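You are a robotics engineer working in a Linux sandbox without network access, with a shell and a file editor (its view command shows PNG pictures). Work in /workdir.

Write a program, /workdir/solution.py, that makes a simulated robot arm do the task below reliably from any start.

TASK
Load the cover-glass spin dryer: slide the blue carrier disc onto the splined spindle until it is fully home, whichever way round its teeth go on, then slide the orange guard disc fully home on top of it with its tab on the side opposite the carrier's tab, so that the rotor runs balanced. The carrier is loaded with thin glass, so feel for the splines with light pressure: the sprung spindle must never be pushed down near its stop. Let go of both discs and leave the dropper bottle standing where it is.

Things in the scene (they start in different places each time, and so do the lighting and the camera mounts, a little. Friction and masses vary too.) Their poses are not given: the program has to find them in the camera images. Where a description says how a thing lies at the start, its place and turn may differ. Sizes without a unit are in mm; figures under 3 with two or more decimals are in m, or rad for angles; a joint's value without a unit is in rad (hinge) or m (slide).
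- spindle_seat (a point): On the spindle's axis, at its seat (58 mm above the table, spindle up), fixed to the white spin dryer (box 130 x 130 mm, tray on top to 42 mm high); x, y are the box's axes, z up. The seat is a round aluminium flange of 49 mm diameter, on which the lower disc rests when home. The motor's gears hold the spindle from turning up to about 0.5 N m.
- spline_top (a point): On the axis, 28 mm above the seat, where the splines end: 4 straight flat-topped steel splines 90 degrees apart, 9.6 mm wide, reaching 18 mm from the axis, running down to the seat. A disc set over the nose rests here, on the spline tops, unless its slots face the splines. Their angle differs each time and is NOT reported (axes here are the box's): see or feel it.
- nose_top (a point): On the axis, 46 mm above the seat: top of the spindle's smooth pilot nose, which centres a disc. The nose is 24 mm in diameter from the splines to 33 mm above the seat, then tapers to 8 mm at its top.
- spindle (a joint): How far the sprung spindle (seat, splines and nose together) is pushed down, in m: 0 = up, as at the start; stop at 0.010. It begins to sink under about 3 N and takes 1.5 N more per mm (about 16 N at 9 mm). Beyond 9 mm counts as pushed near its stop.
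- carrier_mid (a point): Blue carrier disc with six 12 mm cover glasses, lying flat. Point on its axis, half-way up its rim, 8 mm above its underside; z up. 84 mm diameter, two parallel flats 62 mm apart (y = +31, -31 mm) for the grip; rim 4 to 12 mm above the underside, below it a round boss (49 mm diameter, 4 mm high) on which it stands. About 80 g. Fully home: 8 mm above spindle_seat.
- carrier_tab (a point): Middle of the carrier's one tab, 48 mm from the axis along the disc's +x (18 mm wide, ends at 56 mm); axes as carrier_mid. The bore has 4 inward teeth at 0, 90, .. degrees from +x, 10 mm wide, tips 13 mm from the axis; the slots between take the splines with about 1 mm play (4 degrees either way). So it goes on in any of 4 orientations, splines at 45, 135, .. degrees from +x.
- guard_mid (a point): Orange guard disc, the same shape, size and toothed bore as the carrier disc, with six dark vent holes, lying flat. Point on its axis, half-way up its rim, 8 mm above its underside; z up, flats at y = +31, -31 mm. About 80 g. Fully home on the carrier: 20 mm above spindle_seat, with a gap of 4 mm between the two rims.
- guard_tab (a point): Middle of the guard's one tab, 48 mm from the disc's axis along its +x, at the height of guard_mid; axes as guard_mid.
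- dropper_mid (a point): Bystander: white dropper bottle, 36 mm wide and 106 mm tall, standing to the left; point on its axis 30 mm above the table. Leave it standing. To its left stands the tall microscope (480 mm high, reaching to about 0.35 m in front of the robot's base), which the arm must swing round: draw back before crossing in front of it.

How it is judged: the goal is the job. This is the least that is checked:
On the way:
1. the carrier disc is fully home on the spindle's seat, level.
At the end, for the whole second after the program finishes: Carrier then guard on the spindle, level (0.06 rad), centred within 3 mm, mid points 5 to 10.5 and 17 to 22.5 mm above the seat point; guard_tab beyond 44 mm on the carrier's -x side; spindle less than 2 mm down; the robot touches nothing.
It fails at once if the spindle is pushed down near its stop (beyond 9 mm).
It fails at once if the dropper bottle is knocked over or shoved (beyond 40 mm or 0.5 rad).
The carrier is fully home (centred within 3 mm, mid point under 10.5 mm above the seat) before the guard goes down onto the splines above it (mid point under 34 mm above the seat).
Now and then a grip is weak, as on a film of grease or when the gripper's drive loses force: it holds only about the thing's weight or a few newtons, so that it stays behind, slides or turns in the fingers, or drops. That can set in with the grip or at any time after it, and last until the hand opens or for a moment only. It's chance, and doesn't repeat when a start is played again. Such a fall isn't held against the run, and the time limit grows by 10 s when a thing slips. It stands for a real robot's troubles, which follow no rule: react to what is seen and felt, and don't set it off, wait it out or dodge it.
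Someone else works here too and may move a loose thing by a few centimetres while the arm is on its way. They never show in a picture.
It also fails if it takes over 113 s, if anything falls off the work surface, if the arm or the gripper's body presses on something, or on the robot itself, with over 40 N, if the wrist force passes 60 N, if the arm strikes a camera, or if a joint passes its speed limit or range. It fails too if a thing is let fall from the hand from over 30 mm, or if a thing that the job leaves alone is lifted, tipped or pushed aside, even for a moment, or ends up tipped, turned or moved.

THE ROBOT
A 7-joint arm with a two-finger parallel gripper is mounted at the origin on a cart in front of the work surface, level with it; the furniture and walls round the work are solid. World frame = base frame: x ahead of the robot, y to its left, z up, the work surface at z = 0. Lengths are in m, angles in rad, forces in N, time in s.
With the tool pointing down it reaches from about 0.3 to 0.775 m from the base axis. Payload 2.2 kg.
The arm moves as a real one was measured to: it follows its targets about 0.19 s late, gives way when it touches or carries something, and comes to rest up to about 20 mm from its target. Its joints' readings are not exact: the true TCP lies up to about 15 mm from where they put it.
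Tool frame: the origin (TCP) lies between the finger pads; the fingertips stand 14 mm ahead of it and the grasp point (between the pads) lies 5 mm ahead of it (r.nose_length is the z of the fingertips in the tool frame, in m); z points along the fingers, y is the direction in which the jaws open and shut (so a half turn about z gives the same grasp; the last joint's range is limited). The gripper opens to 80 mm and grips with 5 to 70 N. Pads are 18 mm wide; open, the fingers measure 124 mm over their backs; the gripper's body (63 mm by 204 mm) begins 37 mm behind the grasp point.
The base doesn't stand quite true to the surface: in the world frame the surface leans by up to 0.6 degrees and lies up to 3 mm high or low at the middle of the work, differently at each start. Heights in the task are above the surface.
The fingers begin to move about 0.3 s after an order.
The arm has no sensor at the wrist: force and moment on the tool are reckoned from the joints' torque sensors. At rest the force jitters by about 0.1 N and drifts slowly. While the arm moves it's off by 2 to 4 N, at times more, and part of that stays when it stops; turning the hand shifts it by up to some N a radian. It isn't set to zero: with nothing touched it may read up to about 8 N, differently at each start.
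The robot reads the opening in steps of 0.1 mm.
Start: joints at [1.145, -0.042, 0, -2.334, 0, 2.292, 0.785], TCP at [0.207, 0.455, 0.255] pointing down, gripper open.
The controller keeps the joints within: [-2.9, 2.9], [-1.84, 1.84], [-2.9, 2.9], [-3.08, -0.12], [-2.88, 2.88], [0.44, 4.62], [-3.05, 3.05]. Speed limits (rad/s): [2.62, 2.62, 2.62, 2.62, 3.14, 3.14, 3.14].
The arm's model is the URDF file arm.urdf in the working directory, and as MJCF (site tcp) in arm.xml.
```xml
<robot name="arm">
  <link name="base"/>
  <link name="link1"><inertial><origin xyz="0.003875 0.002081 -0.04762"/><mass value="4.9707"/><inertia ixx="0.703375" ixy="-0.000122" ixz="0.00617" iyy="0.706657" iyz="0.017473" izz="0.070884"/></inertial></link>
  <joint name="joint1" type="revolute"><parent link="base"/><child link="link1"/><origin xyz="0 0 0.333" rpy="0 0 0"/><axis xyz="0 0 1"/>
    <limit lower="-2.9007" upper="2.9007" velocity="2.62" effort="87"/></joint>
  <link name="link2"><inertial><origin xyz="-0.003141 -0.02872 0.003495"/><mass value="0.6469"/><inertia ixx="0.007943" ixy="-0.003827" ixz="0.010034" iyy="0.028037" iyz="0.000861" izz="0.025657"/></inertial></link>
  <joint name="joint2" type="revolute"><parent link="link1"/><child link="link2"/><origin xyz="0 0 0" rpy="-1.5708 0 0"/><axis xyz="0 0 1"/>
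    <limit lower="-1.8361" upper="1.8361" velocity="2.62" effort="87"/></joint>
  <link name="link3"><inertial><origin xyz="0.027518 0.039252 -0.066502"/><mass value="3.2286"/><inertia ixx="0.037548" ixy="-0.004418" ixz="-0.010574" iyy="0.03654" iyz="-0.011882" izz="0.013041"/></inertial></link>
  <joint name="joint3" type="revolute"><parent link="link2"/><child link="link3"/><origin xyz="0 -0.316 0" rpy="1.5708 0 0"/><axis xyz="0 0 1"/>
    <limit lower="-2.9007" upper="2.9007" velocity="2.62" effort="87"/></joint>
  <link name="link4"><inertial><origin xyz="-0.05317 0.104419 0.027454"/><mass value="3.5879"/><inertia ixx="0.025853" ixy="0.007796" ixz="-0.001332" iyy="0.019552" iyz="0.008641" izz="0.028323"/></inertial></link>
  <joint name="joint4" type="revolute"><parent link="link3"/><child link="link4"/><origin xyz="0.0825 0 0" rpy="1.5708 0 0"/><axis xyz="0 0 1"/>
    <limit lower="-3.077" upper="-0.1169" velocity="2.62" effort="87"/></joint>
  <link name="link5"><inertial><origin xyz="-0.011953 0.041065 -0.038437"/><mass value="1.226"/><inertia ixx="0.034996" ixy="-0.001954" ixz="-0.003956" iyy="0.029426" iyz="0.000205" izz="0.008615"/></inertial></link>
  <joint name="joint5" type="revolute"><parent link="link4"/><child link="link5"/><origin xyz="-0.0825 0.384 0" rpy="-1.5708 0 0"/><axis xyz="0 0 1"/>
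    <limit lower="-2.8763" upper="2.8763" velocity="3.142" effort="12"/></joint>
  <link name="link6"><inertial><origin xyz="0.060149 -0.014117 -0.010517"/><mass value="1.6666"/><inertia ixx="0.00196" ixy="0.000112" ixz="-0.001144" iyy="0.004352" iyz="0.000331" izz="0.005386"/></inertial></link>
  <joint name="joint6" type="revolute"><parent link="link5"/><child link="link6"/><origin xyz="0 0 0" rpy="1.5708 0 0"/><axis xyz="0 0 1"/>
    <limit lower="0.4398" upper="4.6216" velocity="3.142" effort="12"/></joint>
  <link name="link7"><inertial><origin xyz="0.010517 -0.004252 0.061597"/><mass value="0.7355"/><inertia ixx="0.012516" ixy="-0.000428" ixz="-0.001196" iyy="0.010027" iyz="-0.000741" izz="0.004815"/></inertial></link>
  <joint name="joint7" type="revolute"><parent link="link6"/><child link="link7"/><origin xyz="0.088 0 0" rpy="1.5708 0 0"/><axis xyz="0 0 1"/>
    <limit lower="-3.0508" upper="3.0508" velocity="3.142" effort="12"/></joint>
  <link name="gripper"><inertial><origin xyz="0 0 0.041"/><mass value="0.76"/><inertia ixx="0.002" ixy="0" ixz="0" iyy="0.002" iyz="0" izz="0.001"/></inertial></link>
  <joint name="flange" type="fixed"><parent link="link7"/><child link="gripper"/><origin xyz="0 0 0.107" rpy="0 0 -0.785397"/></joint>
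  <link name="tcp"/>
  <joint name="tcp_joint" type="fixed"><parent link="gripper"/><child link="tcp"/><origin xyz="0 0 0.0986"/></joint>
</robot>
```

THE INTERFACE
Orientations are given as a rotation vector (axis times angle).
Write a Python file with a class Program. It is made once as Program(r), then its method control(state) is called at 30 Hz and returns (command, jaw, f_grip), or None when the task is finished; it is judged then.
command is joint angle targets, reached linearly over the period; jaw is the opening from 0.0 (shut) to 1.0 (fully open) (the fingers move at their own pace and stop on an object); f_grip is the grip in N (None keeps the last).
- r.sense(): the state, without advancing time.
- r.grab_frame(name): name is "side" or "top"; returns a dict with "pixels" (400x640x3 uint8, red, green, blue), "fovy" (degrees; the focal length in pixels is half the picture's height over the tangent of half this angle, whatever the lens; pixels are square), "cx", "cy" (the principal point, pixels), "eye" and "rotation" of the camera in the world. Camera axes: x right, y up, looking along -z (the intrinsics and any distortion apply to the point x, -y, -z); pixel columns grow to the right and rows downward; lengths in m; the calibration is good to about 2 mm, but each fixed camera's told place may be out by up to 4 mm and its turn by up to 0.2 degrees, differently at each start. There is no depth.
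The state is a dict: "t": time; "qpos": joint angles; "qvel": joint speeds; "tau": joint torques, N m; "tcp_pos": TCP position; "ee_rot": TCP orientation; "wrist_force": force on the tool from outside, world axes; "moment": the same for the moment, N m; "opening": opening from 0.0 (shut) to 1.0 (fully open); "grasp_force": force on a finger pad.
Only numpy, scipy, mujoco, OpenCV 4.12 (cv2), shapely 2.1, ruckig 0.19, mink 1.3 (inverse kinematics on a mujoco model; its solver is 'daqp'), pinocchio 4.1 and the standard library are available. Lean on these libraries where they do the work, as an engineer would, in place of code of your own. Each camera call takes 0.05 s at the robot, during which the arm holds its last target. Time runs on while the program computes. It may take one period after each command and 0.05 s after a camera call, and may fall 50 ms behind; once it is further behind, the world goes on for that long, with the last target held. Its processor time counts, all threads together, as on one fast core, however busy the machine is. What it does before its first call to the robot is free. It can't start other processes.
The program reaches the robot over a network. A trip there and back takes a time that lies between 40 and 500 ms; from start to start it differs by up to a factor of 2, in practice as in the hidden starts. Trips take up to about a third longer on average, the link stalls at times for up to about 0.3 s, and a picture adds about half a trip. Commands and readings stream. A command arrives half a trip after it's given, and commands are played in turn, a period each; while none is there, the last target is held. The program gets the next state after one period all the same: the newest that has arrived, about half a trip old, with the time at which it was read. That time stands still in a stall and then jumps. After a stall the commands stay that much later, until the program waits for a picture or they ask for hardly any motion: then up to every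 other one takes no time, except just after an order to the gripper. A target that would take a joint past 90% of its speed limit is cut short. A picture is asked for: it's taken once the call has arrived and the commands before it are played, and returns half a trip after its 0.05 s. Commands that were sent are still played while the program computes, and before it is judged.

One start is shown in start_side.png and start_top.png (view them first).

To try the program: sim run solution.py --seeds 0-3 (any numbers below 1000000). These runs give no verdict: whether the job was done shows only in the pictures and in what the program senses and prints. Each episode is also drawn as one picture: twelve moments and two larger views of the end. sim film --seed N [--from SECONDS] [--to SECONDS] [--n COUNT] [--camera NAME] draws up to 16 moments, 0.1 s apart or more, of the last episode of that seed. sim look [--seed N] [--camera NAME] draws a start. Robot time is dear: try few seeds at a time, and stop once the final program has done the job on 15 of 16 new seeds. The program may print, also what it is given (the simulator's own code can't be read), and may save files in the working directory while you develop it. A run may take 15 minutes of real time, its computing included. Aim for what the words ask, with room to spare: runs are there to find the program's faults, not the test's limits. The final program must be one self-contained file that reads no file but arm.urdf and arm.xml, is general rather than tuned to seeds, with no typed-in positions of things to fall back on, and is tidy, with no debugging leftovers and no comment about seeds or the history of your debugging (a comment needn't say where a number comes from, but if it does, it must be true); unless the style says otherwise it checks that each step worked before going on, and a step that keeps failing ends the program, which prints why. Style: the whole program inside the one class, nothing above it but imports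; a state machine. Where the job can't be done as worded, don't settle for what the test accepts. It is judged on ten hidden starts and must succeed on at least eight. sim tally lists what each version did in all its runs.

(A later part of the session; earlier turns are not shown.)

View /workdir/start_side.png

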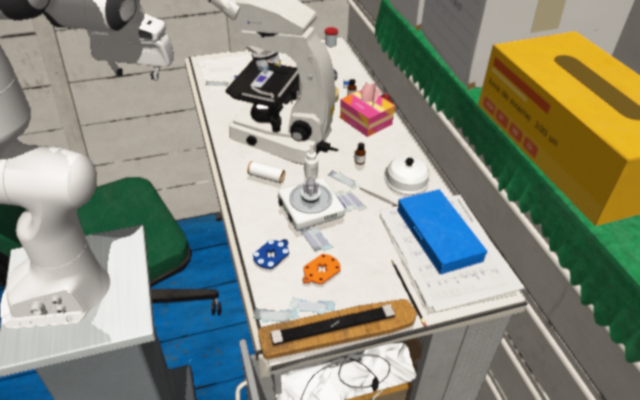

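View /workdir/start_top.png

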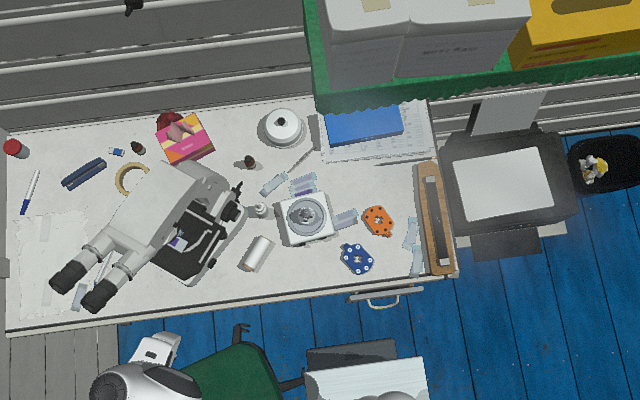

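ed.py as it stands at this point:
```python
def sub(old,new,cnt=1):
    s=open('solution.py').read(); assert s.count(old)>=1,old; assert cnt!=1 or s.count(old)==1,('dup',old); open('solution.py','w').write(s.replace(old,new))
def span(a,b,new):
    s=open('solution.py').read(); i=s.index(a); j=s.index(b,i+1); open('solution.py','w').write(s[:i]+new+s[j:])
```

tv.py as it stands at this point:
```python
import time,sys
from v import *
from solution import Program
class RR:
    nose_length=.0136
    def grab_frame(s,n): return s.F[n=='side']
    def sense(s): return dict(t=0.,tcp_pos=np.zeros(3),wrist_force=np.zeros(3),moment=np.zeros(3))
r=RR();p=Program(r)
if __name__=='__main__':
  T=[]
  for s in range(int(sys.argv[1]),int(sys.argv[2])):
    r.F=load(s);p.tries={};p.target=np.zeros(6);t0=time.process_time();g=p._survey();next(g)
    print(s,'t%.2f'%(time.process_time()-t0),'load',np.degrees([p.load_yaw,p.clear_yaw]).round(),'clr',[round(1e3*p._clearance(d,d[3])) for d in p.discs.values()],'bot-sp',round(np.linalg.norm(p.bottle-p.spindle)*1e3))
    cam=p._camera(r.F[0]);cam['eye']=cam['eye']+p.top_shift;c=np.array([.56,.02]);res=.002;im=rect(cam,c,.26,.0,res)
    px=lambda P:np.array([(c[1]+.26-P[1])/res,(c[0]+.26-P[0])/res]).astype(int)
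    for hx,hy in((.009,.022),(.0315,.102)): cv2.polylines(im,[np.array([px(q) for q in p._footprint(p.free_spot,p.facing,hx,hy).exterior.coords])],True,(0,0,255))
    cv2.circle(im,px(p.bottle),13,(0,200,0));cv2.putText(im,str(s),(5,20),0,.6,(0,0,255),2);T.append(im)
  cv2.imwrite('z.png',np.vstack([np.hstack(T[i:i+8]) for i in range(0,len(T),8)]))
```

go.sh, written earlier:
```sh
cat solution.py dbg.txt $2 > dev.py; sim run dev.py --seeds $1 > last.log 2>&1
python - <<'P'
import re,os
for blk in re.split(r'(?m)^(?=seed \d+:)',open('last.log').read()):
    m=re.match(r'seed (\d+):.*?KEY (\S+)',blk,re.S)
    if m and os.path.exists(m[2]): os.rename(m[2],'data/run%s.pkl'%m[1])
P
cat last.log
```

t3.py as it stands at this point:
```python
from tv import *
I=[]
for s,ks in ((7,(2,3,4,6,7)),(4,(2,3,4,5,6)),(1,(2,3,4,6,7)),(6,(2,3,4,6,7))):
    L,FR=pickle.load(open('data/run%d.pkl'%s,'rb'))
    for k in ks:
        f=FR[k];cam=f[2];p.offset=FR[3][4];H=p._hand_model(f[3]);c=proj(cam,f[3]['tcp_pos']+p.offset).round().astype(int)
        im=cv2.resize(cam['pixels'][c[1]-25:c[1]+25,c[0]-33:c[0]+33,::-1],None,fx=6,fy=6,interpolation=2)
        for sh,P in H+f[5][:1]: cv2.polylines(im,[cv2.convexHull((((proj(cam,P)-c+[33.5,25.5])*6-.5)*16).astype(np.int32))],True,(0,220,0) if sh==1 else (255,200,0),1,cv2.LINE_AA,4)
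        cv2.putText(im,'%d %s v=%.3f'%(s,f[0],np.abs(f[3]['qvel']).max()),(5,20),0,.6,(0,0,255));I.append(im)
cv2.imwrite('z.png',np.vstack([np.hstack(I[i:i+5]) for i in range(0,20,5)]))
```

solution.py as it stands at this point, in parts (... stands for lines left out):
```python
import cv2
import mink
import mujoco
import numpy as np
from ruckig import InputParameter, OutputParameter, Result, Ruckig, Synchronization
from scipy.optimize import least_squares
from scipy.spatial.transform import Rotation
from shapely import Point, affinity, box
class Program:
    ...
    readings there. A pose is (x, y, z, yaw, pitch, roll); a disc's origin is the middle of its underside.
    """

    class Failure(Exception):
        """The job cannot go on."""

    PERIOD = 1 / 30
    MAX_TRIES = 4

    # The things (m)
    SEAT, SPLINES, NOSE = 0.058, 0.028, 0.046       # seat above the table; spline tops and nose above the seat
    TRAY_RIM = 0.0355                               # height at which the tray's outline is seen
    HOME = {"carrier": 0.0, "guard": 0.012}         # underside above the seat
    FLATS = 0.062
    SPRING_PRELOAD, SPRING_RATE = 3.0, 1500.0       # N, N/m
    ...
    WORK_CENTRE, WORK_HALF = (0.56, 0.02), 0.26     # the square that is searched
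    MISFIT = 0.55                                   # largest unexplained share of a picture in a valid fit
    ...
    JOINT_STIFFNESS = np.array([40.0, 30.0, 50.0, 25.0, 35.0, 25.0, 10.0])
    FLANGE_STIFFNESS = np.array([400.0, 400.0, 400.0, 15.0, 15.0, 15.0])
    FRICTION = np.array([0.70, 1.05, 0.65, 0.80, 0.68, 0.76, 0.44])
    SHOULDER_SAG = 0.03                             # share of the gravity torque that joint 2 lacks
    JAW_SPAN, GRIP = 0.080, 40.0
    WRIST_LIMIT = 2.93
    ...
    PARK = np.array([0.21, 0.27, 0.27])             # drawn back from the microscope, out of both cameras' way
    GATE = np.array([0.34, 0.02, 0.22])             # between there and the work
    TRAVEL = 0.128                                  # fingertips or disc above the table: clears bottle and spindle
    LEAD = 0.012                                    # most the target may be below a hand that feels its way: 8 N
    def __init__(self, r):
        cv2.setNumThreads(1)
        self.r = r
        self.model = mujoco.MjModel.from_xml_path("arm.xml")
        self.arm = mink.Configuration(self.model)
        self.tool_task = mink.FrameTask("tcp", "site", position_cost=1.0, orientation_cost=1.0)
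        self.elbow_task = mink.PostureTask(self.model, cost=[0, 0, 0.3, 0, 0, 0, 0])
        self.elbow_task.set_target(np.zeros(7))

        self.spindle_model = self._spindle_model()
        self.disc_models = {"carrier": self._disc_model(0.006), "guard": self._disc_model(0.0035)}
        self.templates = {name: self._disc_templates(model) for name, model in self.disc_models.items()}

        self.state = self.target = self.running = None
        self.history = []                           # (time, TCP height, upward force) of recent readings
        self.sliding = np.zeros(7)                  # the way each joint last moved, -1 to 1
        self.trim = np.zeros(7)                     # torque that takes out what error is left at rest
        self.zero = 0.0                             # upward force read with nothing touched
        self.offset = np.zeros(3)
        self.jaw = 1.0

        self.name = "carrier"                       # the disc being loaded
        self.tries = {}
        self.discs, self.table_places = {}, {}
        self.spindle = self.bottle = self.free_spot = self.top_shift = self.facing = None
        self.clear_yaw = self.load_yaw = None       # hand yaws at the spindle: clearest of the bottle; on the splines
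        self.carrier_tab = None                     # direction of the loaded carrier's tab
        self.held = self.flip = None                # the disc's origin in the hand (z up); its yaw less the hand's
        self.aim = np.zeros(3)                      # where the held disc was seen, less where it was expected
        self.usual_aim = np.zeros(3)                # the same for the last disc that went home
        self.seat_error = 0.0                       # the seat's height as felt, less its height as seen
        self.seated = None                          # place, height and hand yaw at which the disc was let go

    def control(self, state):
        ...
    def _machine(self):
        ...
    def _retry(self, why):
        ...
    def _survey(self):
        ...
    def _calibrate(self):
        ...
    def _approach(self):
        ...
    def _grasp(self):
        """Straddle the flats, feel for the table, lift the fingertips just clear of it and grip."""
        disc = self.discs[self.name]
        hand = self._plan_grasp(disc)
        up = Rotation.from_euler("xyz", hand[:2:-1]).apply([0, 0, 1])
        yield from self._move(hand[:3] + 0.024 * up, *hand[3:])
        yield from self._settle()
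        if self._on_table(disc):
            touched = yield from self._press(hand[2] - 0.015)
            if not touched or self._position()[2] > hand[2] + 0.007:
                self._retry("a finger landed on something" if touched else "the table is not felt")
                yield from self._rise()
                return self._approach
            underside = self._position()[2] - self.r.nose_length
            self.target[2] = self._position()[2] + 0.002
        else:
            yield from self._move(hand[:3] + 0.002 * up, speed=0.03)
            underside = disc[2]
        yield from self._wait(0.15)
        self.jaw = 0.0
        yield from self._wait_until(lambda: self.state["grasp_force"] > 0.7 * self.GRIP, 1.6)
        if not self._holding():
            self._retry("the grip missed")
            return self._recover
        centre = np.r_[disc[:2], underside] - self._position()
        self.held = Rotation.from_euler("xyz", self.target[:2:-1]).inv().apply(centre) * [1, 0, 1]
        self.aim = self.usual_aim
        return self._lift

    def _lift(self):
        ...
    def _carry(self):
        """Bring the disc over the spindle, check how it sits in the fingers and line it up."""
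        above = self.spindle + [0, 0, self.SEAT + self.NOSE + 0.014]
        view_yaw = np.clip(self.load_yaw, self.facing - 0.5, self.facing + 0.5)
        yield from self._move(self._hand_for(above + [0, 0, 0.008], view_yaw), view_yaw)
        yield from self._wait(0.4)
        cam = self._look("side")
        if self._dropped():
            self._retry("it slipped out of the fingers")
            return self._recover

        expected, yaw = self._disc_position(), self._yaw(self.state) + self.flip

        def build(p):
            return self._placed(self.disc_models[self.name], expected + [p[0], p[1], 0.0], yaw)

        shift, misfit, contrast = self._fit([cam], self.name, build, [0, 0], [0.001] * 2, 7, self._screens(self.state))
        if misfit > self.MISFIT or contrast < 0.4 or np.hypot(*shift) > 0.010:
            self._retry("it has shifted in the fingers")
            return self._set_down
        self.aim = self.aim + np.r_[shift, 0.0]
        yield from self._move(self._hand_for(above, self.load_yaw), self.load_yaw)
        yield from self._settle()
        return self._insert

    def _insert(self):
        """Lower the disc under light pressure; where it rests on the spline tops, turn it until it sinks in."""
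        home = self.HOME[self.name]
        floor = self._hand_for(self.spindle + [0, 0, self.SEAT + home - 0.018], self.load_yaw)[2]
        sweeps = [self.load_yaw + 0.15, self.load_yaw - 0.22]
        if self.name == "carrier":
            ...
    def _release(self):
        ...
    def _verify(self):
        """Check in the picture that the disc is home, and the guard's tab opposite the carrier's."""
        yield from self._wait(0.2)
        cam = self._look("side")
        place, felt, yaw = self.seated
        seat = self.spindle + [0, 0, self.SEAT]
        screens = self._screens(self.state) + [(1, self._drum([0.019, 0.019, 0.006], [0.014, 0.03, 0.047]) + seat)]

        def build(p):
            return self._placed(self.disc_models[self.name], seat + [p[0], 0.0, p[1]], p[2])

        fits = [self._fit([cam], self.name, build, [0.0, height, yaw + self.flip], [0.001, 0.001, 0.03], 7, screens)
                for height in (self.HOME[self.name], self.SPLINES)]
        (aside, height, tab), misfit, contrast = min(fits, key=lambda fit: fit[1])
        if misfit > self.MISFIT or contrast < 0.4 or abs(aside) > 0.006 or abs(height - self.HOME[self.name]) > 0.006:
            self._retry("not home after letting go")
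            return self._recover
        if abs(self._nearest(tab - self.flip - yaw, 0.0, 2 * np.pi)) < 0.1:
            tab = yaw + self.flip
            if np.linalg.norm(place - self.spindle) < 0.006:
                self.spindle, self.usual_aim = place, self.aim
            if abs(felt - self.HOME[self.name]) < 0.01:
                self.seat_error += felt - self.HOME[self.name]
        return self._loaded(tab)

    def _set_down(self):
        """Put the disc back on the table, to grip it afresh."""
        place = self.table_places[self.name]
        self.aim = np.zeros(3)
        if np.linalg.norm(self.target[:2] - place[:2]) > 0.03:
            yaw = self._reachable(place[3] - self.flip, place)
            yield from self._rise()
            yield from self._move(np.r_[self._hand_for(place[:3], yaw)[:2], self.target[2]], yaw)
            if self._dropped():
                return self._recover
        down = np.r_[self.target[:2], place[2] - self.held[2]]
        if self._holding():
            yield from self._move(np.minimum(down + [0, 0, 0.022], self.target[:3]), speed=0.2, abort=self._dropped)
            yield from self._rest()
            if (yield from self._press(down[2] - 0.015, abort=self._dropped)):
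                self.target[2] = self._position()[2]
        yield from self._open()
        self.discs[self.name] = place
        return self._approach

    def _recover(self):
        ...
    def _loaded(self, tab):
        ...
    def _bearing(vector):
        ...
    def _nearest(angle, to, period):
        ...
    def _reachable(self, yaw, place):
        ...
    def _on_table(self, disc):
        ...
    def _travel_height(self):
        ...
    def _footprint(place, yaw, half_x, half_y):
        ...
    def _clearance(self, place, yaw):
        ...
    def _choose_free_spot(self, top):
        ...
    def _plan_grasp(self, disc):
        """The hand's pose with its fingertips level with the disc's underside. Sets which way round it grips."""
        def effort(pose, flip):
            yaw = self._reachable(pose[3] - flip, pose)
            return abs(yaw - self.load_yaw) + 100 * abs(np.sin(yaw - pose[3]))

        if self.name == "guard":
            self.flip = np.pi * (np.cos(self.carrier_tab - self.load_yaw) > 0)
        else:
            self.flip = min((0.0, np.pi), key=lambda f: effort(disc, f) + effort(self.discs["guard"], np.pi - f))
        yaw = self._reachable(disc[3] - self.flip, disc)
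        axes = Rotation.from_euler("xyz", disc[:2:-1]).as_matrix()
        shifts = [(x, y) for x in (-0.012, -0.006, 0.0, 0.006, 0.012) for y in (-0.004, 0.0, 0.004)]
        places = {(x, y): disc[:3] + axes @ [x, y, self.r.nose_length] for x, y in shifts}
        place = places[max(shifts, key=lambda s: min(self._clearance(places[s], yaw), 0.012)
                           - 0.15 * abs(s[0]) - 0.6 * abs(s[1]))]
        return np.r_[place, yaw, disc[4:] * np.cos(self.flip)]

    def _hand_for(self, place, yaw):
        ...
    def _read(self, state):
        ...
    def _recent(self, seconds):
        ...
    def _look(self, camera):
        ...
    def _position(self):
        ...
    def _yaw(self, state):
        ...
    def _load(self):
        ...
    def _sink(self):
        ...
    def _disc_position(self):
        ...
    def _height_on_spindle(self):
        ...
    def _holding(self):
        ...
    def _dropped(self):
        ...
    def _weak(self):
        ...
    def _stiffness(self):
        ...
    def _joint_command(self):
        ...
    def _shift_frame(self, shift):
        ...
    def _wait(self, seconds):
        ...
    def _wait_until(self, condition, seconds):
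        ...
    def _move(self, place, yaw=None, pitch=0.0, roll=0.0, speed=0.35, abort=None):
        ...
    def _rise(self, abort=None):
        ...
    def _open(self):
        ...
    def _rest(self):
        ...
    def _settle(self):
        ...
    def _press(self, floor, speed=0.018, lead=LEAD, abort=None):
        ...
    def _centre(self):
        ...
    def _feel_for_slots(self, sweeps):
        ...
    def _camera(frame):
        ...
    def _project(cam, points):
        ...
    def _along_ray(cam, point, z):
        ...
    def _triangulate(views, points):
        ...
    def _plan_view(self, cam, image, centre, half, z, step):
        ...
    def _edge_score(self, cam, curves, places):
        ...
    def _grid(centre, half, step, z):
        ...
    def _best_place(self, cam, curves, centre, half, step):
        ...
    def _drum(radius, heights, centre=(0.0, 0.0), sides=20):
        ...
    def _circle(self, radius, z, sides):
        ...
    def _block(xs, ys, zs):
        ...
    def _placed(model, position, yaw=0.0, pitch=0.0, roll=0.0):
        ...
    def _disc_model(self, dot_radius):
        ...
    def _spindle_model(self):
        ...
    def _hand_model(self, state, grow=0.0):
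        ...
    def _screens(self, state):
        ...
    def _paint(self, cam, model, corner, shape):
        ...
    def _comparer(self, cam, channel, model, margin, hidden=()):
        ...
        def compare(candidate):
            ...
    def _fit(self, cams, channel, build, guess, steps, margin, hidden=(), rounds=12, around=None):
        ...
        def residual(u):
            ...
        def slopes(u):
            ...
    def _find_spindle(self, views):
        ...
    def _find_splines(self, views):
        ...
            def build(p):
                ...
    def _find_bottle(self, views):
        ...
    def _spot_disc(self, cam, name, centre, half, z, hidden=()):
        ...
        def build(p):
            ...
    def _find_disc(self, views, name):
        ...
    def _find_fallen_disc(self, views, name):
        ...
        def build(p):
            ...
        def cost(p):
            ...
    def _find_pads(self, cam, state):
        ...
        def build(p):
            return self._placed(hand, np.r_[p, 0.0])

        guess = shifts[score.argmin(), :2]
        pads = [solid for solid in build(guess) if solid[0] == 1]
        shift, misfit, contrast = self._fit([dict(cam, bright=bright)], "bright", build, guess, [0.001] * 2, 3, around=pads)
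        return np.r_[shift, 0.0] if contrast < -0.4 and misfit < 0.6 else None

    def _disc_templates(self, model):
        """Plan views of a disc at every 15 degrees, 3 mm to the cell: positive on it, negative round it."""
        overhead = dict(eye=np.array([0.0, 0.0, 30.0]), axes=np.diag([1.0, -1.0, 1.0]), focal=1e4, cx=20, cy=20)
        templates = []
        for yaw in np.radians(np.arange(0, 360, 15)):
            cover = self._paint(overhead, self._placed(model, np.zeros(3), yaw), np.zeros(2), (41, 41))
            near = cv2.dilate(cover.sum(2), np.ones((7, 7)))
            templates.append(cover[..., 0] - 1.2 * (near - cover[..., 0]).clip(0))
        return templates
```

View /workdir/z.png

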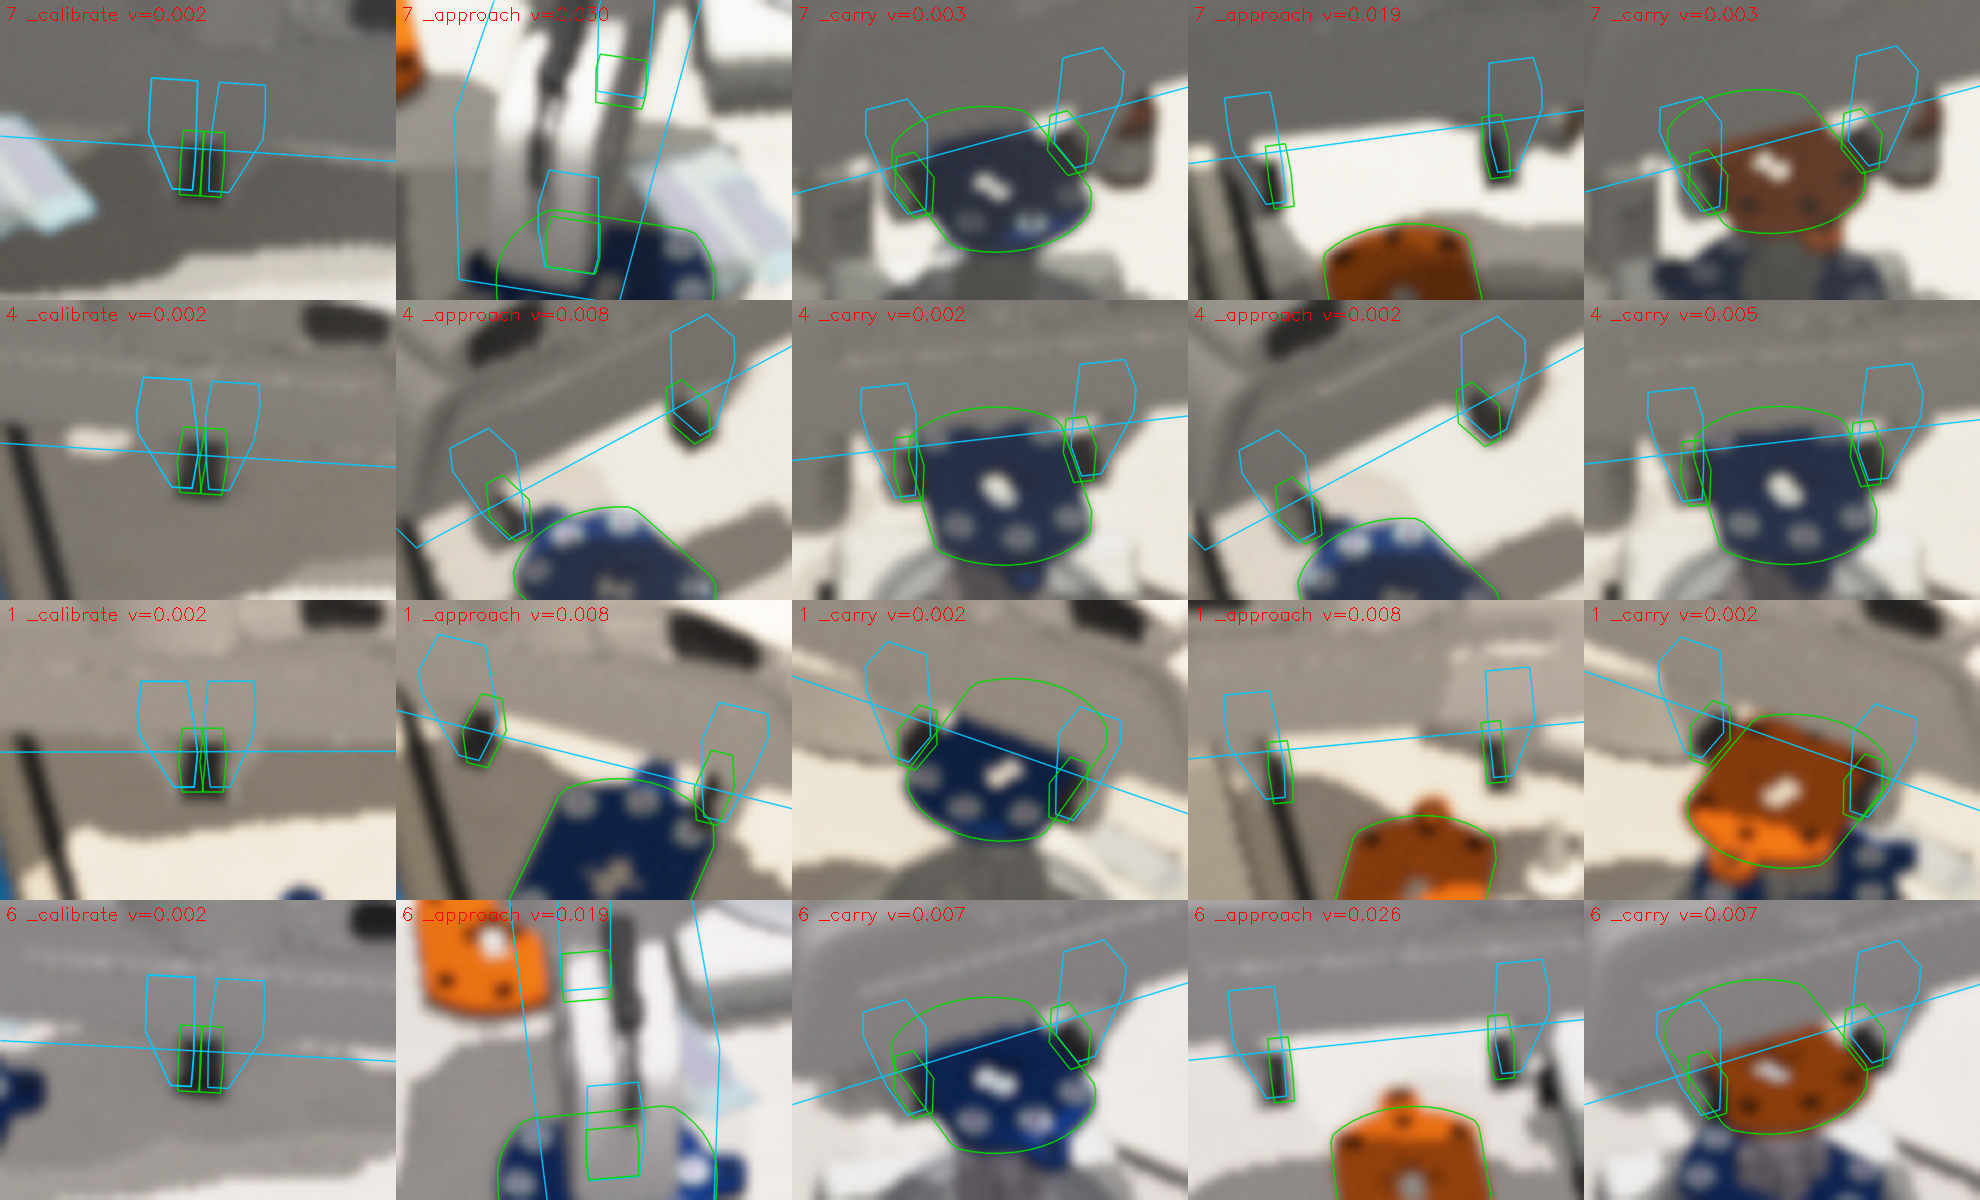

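```bash
cd /workdir; python - <<'E'
from ed import *
span("        def build(p):\n            return self._placed(hand, np.r_[p, 0.0])","    def _disc_templates",'''        def build(p):
            """The body's rounded lower edge hides the top of the pads, so its height is fitted too."""
            return self._placed(hand[:-1], [p[0], p[1], 0.0]) + self._placed(hand[-1:], p)

        guess = np.r_[shifts[score.argmin(), :2], 0.004]
        pads = [solid for solid in build(guess) if solid[0] == 1]
        around = self._project(cam, np.vstack([corners for _, corners in pads])).mean(0).astype(int)
        level = np.median(cam["grey"][around[1] - 8:around[1] + 9, around[0] - 8:around[0] + 9])
        cam = dict(cam, capped=np.minimum(cam["grey"] / level, 1.3))
        shift, misfit, contrast = self._fit([cam], "capped", build, guess, [0.001] * 3, 4, rounds=20, around=pads)
        return np.r_[shift[:2], 0.0] if contrast < -0.25 and misfit < 0.6 else None

''')
sub("ftol=3e-3","ftol=1e-3")
E
cat > t3.py <<'E'
from tv import *
I=[];of=p._fit
def fit(*a,**k):
    r=of(*a,**k);p.last=a[2](r[0]),r;return r
p._fit=fit
for s in (0,1,2,3,4,5,6,7,11,20,50):
    L,FR=pickle.load(open('data/run%d.pkl'%s,'rb'))
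    f=FR[2];cam=p._camera(f[2]);p.offset=np.r_[0,0,FR[3][4][2]];sh=p._find_pads(cam,f[3]);print(s,(sh-FR[3][4])[:2]*1e3,p.last[1][0][2]*1e3,np.round(p.last[1][1:],2))
    M=p.last[0];pads=np.vstack([c for sh,c in M if sh==1]);c=proj(cam,pads.mean(0)).round().astype(int)
    im=cv2.resize(cam['pixels'][c[1]-15:c[1]+15,c[0]-15:c[0]+15,::-1],None,fx=12,fy=12,interpolation=2)
    for sh,P in M: cv2.polylines(im,[cv2.convexHull((((proj(cam,P)-c+15.5)*12-.5)*16).astype(np.int32))],True,(0,220,0),1,cv2.LINE_AA,4)
    cv2.putText(im,str(s),(5,20),0,.7,(0,0,255));I.append(im)
I.append(0*I[0]);cv2.imwrite('z.png',np.vstack([np.hstack(I[i:i+4]) for i in (0,4,8)]))
E
python t3.py
```

View /workdir/z.png

```text
0 [-1.24 -3.7 ] 7.7318802662393304 [ 0.05 -0.6 ]
1 [-1.03 -4.36] 11.69824968587853 [ 0.09 -0.68]
2 [-0.7  -2.64] 5.116766349377326 [ 0.12 -0.61]
3 [-1.63 -3.82] 11.247207792655445 [ 0.02 -0.63]
4 [-1.05 -2.82] 12.62440599660355 [ 0.03 -0.56]
5 [-0.19 -2.01] 6.503012272035157 [ 0.06 -0.86]
6 [-0.73 -2.68] 10.090747486394164 [ 0.02 -0.74]
7 [-1.14 -2.97] 6.215102818588718 [ 0.02 -0.46]
11 [-0.82 -5.13] 12.29525644889615 [ 0.24 -0.45]
20 [-0.62 -2.95] 7.532663271637962 [ 0.07 -0.6 ]
50 [-0.99 -4.62] 7.737726212515053 [ 0.07 -0.64]
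```

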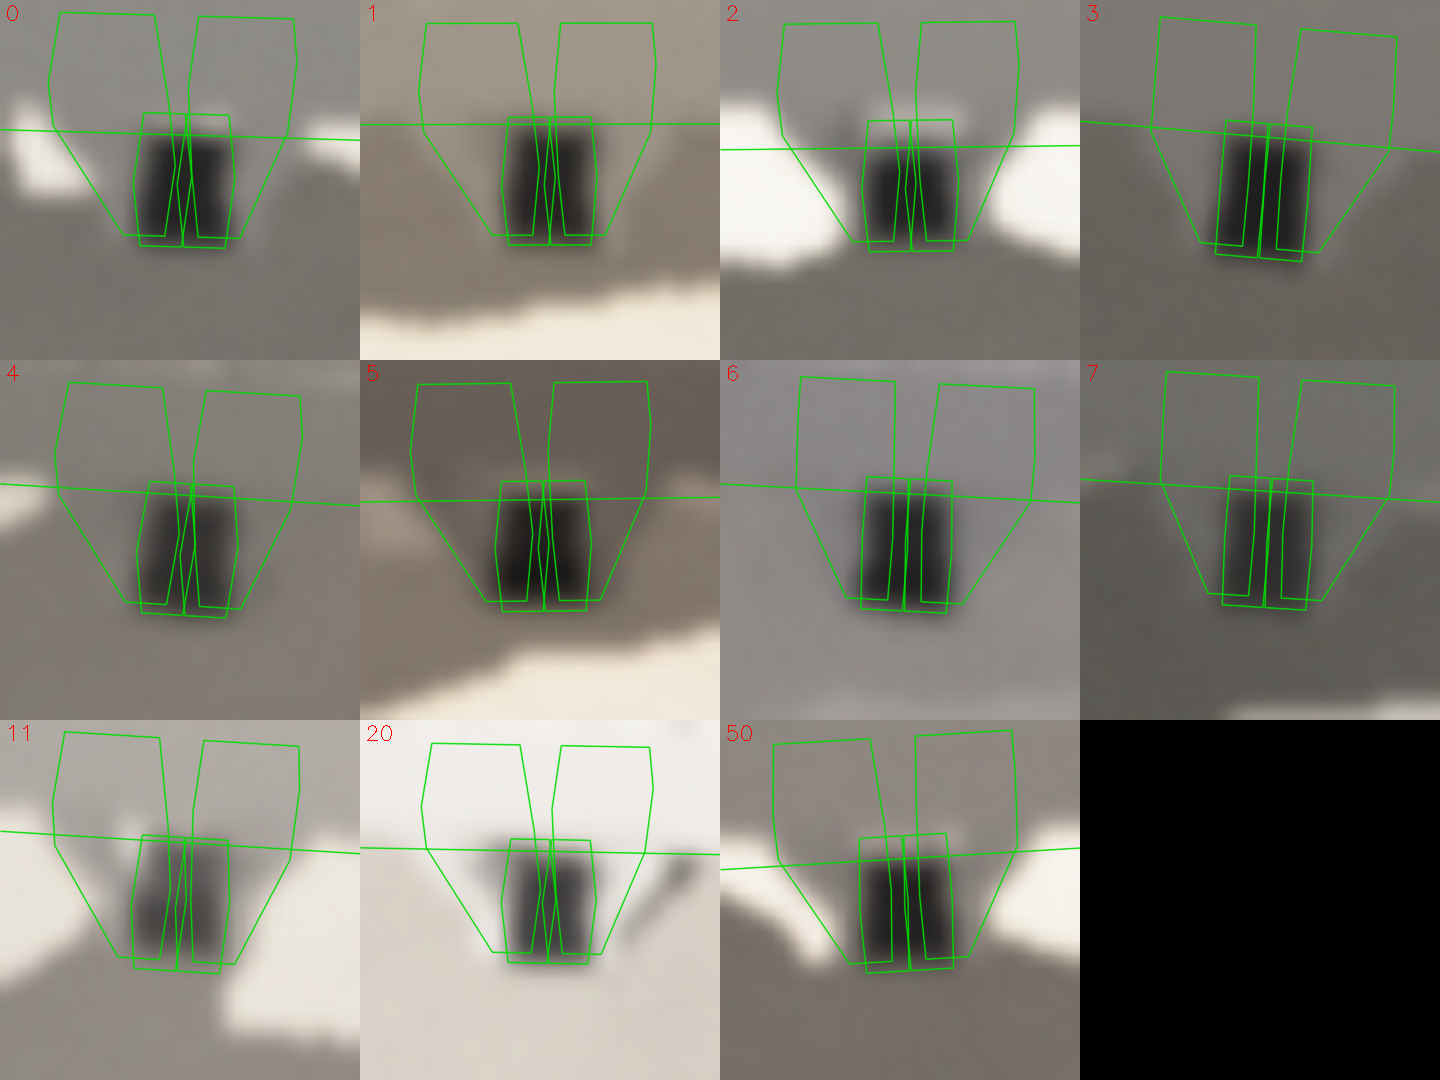

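```bash
cd /workdir; python - <<'E'
from ed import *
span("        if misfit > self.MISFIT or contrast < 0.4 or np.hypot(*shift)","        yield from self._move(self._hand_for(above, self.load_yaw)",'''        # A shift that is the same after a fresh grip is the arm's error, not a slip.
        explained = min(np.linalg.norm(shift) - 0.011, np.linalg.norm(shift - self.last_shift) - 0.005) < 0
        self.last_shift = shift
        if misfit > self.MISFIT or contrast < 0.4 or not explained:
            self._retry("it has shifted in the fingers")
            return self._set_down
        along = np.array([np.cos(view_yaw), np.sin(view_yaw)])
        self.held[0] += shift @ along
        self.aim = np.r_[shift - (shift @ along) * along, 0.0]
''')
sub("self.aim = self.usual_aim\n","self.aim = np.zeros(3)\n")
sub("        self.usual_aim = np.zeros(3)                # the same for the last disc that went home\n","        self.last_shift = np.zeros(2)\n")
sub("self.spindle, self.usual_aim = place, self.aim","self.spindle = place")
sub("# where the held disc was seen, less where it was expected","# the hand's error across the jaws, seen over the spindle")
sub("(-0.004, 0.0, 0.004)","(-0.003, 0.0, 0.003)")
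sub("yaw), 0.012)\n","yaw), 0.010)\n")
sub("MAX_TRIES = 4","MAX_TRIES = 5")
E
sh go.sh 4,7,8,9,10,12,13,14 | grep -v -e settled -e KEY -e drawn -e printed
```

```text
seed 4: ran (53.45 s, 0.76 s of it while the program computed)
  peaks (forces smoothed over 0.04 s; joint_speed as a share of its limit): {'wrist_N': 16.84, 'joint_speed': 0.61}
      3.7 spindle [636.8  70.8   0.5] bottle [598.5 202.6   0.5] load [ 83. 106.] spot [432.1 -20.    1.1] clr [69, 139]
      7.9   press True load 8.2 yaw  err [-1.2 -1.7 14.9] h 7.2
      8.8   fit_calibrate [-8.6  2.2 12.7] 0.03 -0.56
      9.7   offset [-8.6  2.2 -8.3]
      9.7 carrier _approach
     13.1   seen [-0.8  0.2] 1.2 0.24
     18.2   press True load 11.0 yaw  err [-1.2 -0.9 12. ] h -0.3
     19.2   held [ -0.4   0.  -13.9] lat -1.1 open 61.2 gf 40
     23.5   fit_carry [-1.1 -7.1] 0.18 0.96
     29.4   press True load 4.6 yaw -0.0 err [ 0.5 -1.  12. ] h 4.3
     29.4   seated-spindle [ 0.5 -1. ] yaw-load -0.0
     31.8   fit_verify [   1.3    0.7 4579. ] 0.2 0.78
     31.8   fit_verify [   0.2    2.5 4678. ] 0.27 0.74
     31.8 guard _approach
     34.5   seen [1.1 0.9] -1.1 0.06
     39.9   press True load 7.8 yaw  err [-1.6 -0.8 12.1] h 2.4
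     41.0   held [  1.5  -0.  -13.8] lat 0.2 open 61.2 gf 40
     44.3   fit_carry [-1.1 -1.2] 0.07 1.03
     49.5   press True load 6.2 yaw -0.0 err [-0.9  0.3 12. ] h 12.5
     49.5   seated-spindle [-0.9  0.4] yaw-load -0.0
     51.9   fit_verify [   0.3   12.6 1432.8] 0.12 0.87
     51.9   fit_verify [   0.5   12.5 1441.5] 0.12 0.86
     51.9 DONE
seed 7: ran (51.33 s, 0.71 s of it while the program computed)
  peaks (forces smoothed over 0.04 s; joint_speed as a share of its limit): {'wrist_N': 12.19, 'joint_speed': 0.66}
      3.5 spindle [625.9 102.7   2.3] bottle [590.6 218.6   2.3] load [151. 107.] spot [624.9 -42.1   1.2] clr [67, 79]
      8.1   press True load 7.6 yaw  err [-2.7 -0.9 16. ] h 7.9
      8.9   fit_calibrate [-8.3  4.8  7.3] 0.02 -0.46
      9.8   offset [-8.3  4.8 -7.5]
      9.8 carrier _approach
     12.6   seen [-0.2  1.6] -0.7 0.15
     16.3   press True load 6.5 yaw  err [-2.8 -0.9 12. ] h -1.4
     17.2   held [ -1.9  -0.  -13.7] lat 1.9 open 61.2 gf 40
     20.5   fit_carry [-0.4  0.6] 0.27 0.58
     27.1   press True load 5.0 yaw 0.2 err [ 0.2  2.  12. ] h 1.9
     27.1   seated-spindle [0.2 2. ] yaw-load 0.2
     29.3   fit_verify [   1.2    0.2 2635.4] 0.28 0.48
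     29.3   fit_verify [   0.    51.  2858.8] 0.84 -0.19
     29.3 guard _approach
     32.0   seen [0.2 0.1] -0.1 0.07
     37.2   press True load 9.2 yaw  err [-0.7 -0.1 10.7] h -0.1
     38.1   held [  0.1  -0.  -13.8] lat 0.5 open 61.3 gf 35
     41.4   fit_carry [-4.5  4.2] 0.06 0.99
     47.6   press True load 6.8 yaw 0.1 err [-0.5 -0.4 12. ] h 12.4
     47.6   seated-spindle [-0.6 -0.4] yaw-load 0.1
     49.8   fit_verify [   0.6   10.4 5781.8] 0.14 0.87
     49.8   fit_verify [   0.7   10.3 5799.2] 0.14 0.87
     49.8 DONE
seed 8: ran (62.31 s, 0.83 s of it while the program computed)
  peaks (forces smoothed over 0.04 s; joint_speed as a share of its limit): {'wrist_N': 16.35, 'joint_speed': 0.51}; upsets: ['carrier was moved 16 mm at 4.8 s']
      3.6 spindle [600.9  -6.1  -5.4] bottle [574.2 191.3  -5.4] load [45. 70.] spot [423.2  -5.6  -5.1] clr [62, 118]
      7.8   press True load 10.1 yaw  err [-1.  -1.3 14.2] h 10.5
      8.6   fit_calibrate [-5.9 -0.7 13. ] 0.09 -0.55
      9.4   offset [ -5.9  -0.7 -10.8]
      9.4 carrier _approach
     11.8   seen [ 9.2 13.5] 0.0 0.32
    11.8 s, carrier: it has been moved
     11.8 carrier _approach
     14.3   seen [-0.1 -0.1] 0.9 0.36
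     18.0   press True load 6.9 yaw  err [-1.2  0.2 12. ] h 1.0
     19.0   held [ -0.   -0.  -13.7] lat 1.0 open 61.2 gf 40
     22.1   fit_carry [3.5 0.4] 0.07 0.93
     29.9   press True load 4.6 yaw 0.0 err [ 1.8  0.  12. ] h -2.0
     29.9   seated-spindle [1.9 0. ] yaw-load 0.0
     32.2   fit_verify [  0.5   0.4 776. ] 0.28 0.73
     32.2   fit_verify [  2.7   0.5 911.6] 0.43 0.63
     32.2 guard _approach
     34.6   seen [0.8 1.8] -1.1 0.05
     38.2   press True load 7.9 yaw  err [-1.5 -0.9 11.6] h 2.0
     39.2   held [  1.6  -0.  -13.8] lat 0.4 open 61.2 gf 40
     42.3   fit_carry [ 1.9 -2.4] 0.06 1.0
     48.4   press True load 4.7 yaw -0.1 err [-0.9 -1.2 12. ] h 19.2
    58.2 s, guard: it does not go down the splines
     58.2   seated-spindle [-1.4 -2.3] yaw-load -9.7
     60.8   fit_verify [  -2.3   11.2 3691.2] 0.12 0.89
     60.8   fit_verify [  -2.4   11.5 3698.6] 0.12 0.89
     60.8 DONE
seed 9: ran (62.98 s, 0.91 s of it while the program computed)
  peaks (forces smoothed over 0.04 s; joint_speed as a share of its limit): {'wrist_N': 15.7, 'joint_speed': 0.59}; upsets: ['carrier was moved 22 mm at 5.0 s']
      3.4 spindle [631.   54.6   0.5] bottle [606.6 185.2   0.5] load [121. 101.] spot [460.  -13.3   0.9] clr [102, 48]
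      7.5   press True load 7.4 yaw  err [-1.3 -1.4 16. ] h 4.3
      8.1   fit_calibrate [-11.1   4.7   6.6] 0.05 -0.58
      9.0   offset [-11.1   4.7  -5.2]
      9.0 carrier _approach
     11.3   seen [-20.6 -10. ] -1.5 0.13
    11.3 s, carrier: it has been moved
     11.3 carrier _approach
     13.7   seen [1.4 0.3] 1.6 0.19
     17.1   press True load 5.1 yaw  err [-3.2 -0.3 11.7] h 0.9
     18.0   held [ -0.6  -0.  -13.7] lat 3.0 open 61.2 gf 40
    18.2 s, carrier: the grip is weak
     18.2 carrier _set_down
     20.4   press True load 4.5 yaw  err [-1.3 -0.8 12. ] h 0.6
     21.1 carrier _approach
     22.5   seen [ 0.8 -1.2] 0.0 0.21
     27.4   press True load 6.2 yaw  err [-1.8 -0.  12. ] h 0.8
     28.3   held [ -0.4  -0.  -13.8] lat 1.5 open 61.2 gf 40
     31.5   fit_carry [-0.3 -2.8] 0.23 0.88
     38.3   press True load 6.1 yaw 0.1 err [ 0.6  1.  12.2] h 3.5
     38.3   seated-spindle [0.6 1. ] yaw-load 0.1
     40.5   fit_verify [   2.2    0.1 2089.9] 0.28 0.67
     40.5   fit_verify [   3.    54.3 2767.8] 0.81 -0.29
     40.5 guard _approach
     43.9   seen [-1.   2.4] -4.2 0.08
     48.8   press True load 6.2 yaw  err [-1.1 -0.6 12. ] h 0.5
     49.7   held [  0.5   0.  -13.8] lat -0.9 open 61.2 gf 40
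     53.6   fit_carry [-1.1 -5. ] 0.06 1.03
     59.3   press True load 4.7 yaw 0.0 err [-0.8 -0.4 12. ] h 11.0
     59.3   seated-spindle [-0.8 -0.4] yaw-load 0.0
     61.5   fit_verify [   1.5   10.8 5251.1] 0.14 0.86
     61.5   fit_verify [   1.8   10.3 5242.6] 0.14 0.86
     61.5 DONE
seed 10: ran (55.63 s, 0.68 s of it while the program computed)
  peaks (forces smoothed over 0.04 s; joint_speed as a share of its limit): {'wrist_N': 12.83, 'joint_speed': 0.5}
      3.7 spindle [599.9 101.9   6.4] bottle [591.8 217.8   6.4] load [77. 94.] spot [620.  -39.8   7. ] clr [35, 110]
      9.0   press True load 8.4 yaw  err [-2.5 -0.5 16.1] h 0.7
      9.9   fit_calibrate [-9.7  2.1 12.4] 0.11 -0.54
     10.8   offset [-9.7  2.1 -1.6]
     10.8 carrier _approach
     13.3   seen [0. 0.] 0.0 0.28
     19.0   press True load 9.2 yaw  err [-0.9  0.2 12. ] h -0.4
     20.1   held [ -0.3  -0.  -13.8] lat 0.7 open 61.2 gf 40
     23.4   fit_carry [0.5 1.7] 0.22 0.68
     29.9   press True load 4.5 yaw 0.0 err [ 0.1 -0.4 12.1] h 2.8
     29.9   seated-spindle [ 0.2 -0.4] yaw-load 0.0
     32.4   fit_verify [   3.    -0.3 1300.3] 0.31 0.63
     32.4   fit_verify [ -7.7  57.  956.2] 0.85 -0.24
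     32.4 guard _approach
     35.1   seen [1.7 0.9] -0.2 0.08
     40.9   press True load 7.0 yaw  err [-1.  -0.4 12.1] h -0.1
     42.0   held [  0.8   0.  -13.8] lat -0.1 open 61.2 gf 40
     45.4   fit_carry [ 0.6 -0.5] 0.08 0.99
     51.6   press True load 6.9 yaw 0.0 err [ 0.7  0.1 12. ] h 11.0
     51.6   seated-spindle [0.8 0.2] yaw-load 0.0
     54.1   fit_verify [   1.5   10.9 4489.2] 0.13 0.87
     54.1   fit_verify [   1.5   11.2 4481.5] 0.13 0.87
     54.1 DONE
seed 12: ran (50.39 s, 0.68 s of it while the program computed)
  peaks (forces smoothed over 0.04 s; joint_speed as a share of its limit): {'wrist_N': 12.25, 'joint_speed': 0.51}
      3.5 spindle [610.2 154.5   0.3] bottle [722.1 307.9   0.3] load [63. 72.] spot [616.3   1.8  -0.1] clr [187, 31]
      8.0   press True load 7.2 yaw  err [-2.6 -0.5 16. ] h 9.0
      8.8   fit_calibrate [-9.4  6.5  4.8] 0.05 -0.89
      9.6   offset [-9.4  6.5 -9.9]
      9.6 carrier _approach
     11.8   seen [-0.   0.1] 0.1 0.22
     17.0   press True load 8.6 yaw  err [-1.4 -0.4 11.7] h -0.9
     18.0   held [  0.8  -0.  -13.8] lat 0.9 open 61.2 gf 40
     21.3   fit_carry [1.2 1.2] 0.21 0.9
     27.2   press True load 5.6 yaw 0.3 err [ 0.8  1.3 12. ] h 2.0
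     27.2   seated-spindle [0.8 1.3] yaw-load 0.3
     29.5   fit_verify [   0.3    0.  1138. ] 0.18 0.8
     29.5   fit_verify [ -4.6  26.9 959.1] 0.98 0.02
     29.5 guard _approach
     31.9   seen [0.  0.4] -0.2 0.07
     37.3   press True load 9.2 yaw  err [-0.8  0.1 12. ] h -0.7
     38.3   held [ -0.3  -0.  -13.8] lat 0.5 open 61.2 gf 40
     41.4   fit_carry [2.6 3.4] 0.04 1.04
     46.6   press True load 5.8 yaw 0.1 err [ 0.2  0.2 12. ] h 11.7
     46.6   seated-spindle [0.3 0.2] yaw-load 0.1
     48.9   fit_verify [   0.3    8.6 4236.6] 0.1 0.92
     48.9   fit_verify [   0.3    8.9 4242.9] 0.1 0.92
     48.9 DONE
seed 13: ran (57.4 s, 0.74 s of it while the program computed)
  peaks (forces smoothed over 0.04 s; joint_speed as a share of its limit): {'wrist_N': 11.63, 'joint_speed': 0.51}; upsets: ['carrier was moved 32 mm at 4.5 s']
      3.7 spindle [665.4 132.9   0.7] bottle [487.2 126.9   0.7] load [43. 70.] spot [648.7 -37.4   1.1] clr [4, 173]
      8.7   press True load 8.3 yaw  err [-2.7 -0.9 16. ] h 6.1
      9.6   fit_calibrate [-8.5  3.7  6.5] 0.02 -0.64
     10.4   offset [-8.5  3.7 -6.5]
     10.4 carrier _approach
     12.7   seen [-17.2 -26.8] -0.6 0.2
    12.7 s, carrier: it has been moved
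     12.7 carrier _approach
     15.5   seen [ 0. -0.] -0.0 0.17
     21.2   press True load 5.6 yaw  err [-1.2 -0.5 12. ] h -0.5
     22.5   held [  1.   -0.  -13.8] lat 0.3 open 61.4 gf 39
     25.7   fit_carry [ 2.1 -1.6] 0.2 0.88
     32.3   press True load 5.3 yaw -0.1 err [ 0.9 -0.8 12. ] h 1.6
     32.3   seated-spindle [ 1.  -0.7] yaw-load -0.1
     34.8   fit_verify [  0.9  -0.3 745. ] 0.14 0.85
     34.8   fit_verify [  1.9  28.6 806.4] 0.98 0.02
     34.8 guard _approach
     37.5   seen [0.  0.3] -0.6 0.09
     43.2   press True load 9.3 yaw  err [-1.2 -0.2 12. ] h -0.3
     44.2   held [  0.6  -0.  -13.8] lat 0.6 open 61.2 gf 40
     47.7   fit_carry [ 2.9 -2.4] 0.05 1.04
     53.4   press True load 4.7 yaw -0.0 err [ 0.3 -1.2 12. ] h 12.1
     53.4   seated-spindle [ 0.3 -1.2] yaw-load -0.0
     55.8   fit_verify [   0.4   10.7 3894. ] 0.18 0.9
     55.8   fit_verify [   0.7   11.  3880.1] 0.26 0.87
     55.8 DONE
seed 14: ran (60.75 s, 0.81 s of it while the program computed)
  peaks (forces smoothed over 0.04 s; joint_speed as a share of its limit): {'wrist_N': 13.45, 'joint_speed': 0.5}
      3.4 spindle [635.2  64.   -7.6] bottle [625.6 202.1  -7.6] load [115.  94.] spot [462.2 103.1  -7.4] clr [117, 40]
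      7.3   press True load 8.7 yaw  err [-1.5  1.  13.6] h 12.1
      8.0   fit_calibrate [-7.5  4.   8.5] 0.05 -0.6
      8.9   offset [ -7.5   4.  -12.8]
      8.9 carrier _approach
     12.6   seen [0.  0.2] -0.1 0.17
     16.8   press True load 5.8 yaw  err [-2.2  1.7 12. ] h 4.6
     17.8   held [  0.7   0.  -13.9] lat -2.4 open 61.2 gf 40
     22.6   fit_carry [-0.4  1.5] 0.1 0.97
     26.9   press True load 4.9 yaw 0.0 err [-0.5 -1.4 12. ] h 32.4
     28.7   press True load 4.7 yaw 0.4 err [ 0.3 -0.2 12. ] h 7.4
     28.7   seated-spindle [-0.5 -2.3] yaw-load 0.4
     30.9   fit_verify [   0.9    0.4 5155.4] 0.09 0.93
     30.9   fit_verify [  -4.    50.7 5072.2] 0.83 -0.32
     30.9 guard _approach
     33.2   seen [-0.8  0.3] 0.4 0.06
     38.1   press True load 8.3 yaw  err [-1.1 -0.4 11.5] h 2.5
     39.0   held [  0.2  -0.  -13.8] lat 1.0 open 61.2 gf 40
    39.7 s, guard: the grip is weak
     39.7 guard _set_down
     41.9   press True load 4.8 yaw  err [-1.7 -0.5 10.7] h 5.9
     42.7 guard _approach
     44.1   seen [-1.  -0.3] 0.0 0.06
     47.4   press True load 7.2 yaw  err [-2.1 -0.5 10.4] h 2.6
     48.3   held [ -0.1  -0.  -13.7] lat 2.0 open 61.2 gf 40
     51.4   fit_carry [-1.4 -1.2] 0.05 1.05
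     57.1   press True load 4.9 yaw 0.1 err [-1.3 -0.1 12. ] h 9.9
     57.1   seated-spindle [-1.3 -0.1] yaw-load 0.1
     59.3   fit_verify [   0.6   13.3 2060.6] 0.11 0.92
     59.3   fit_verify [   0.8   13.7 2071.8] 0.11 0.93
     59.3 DONE
8 run
```

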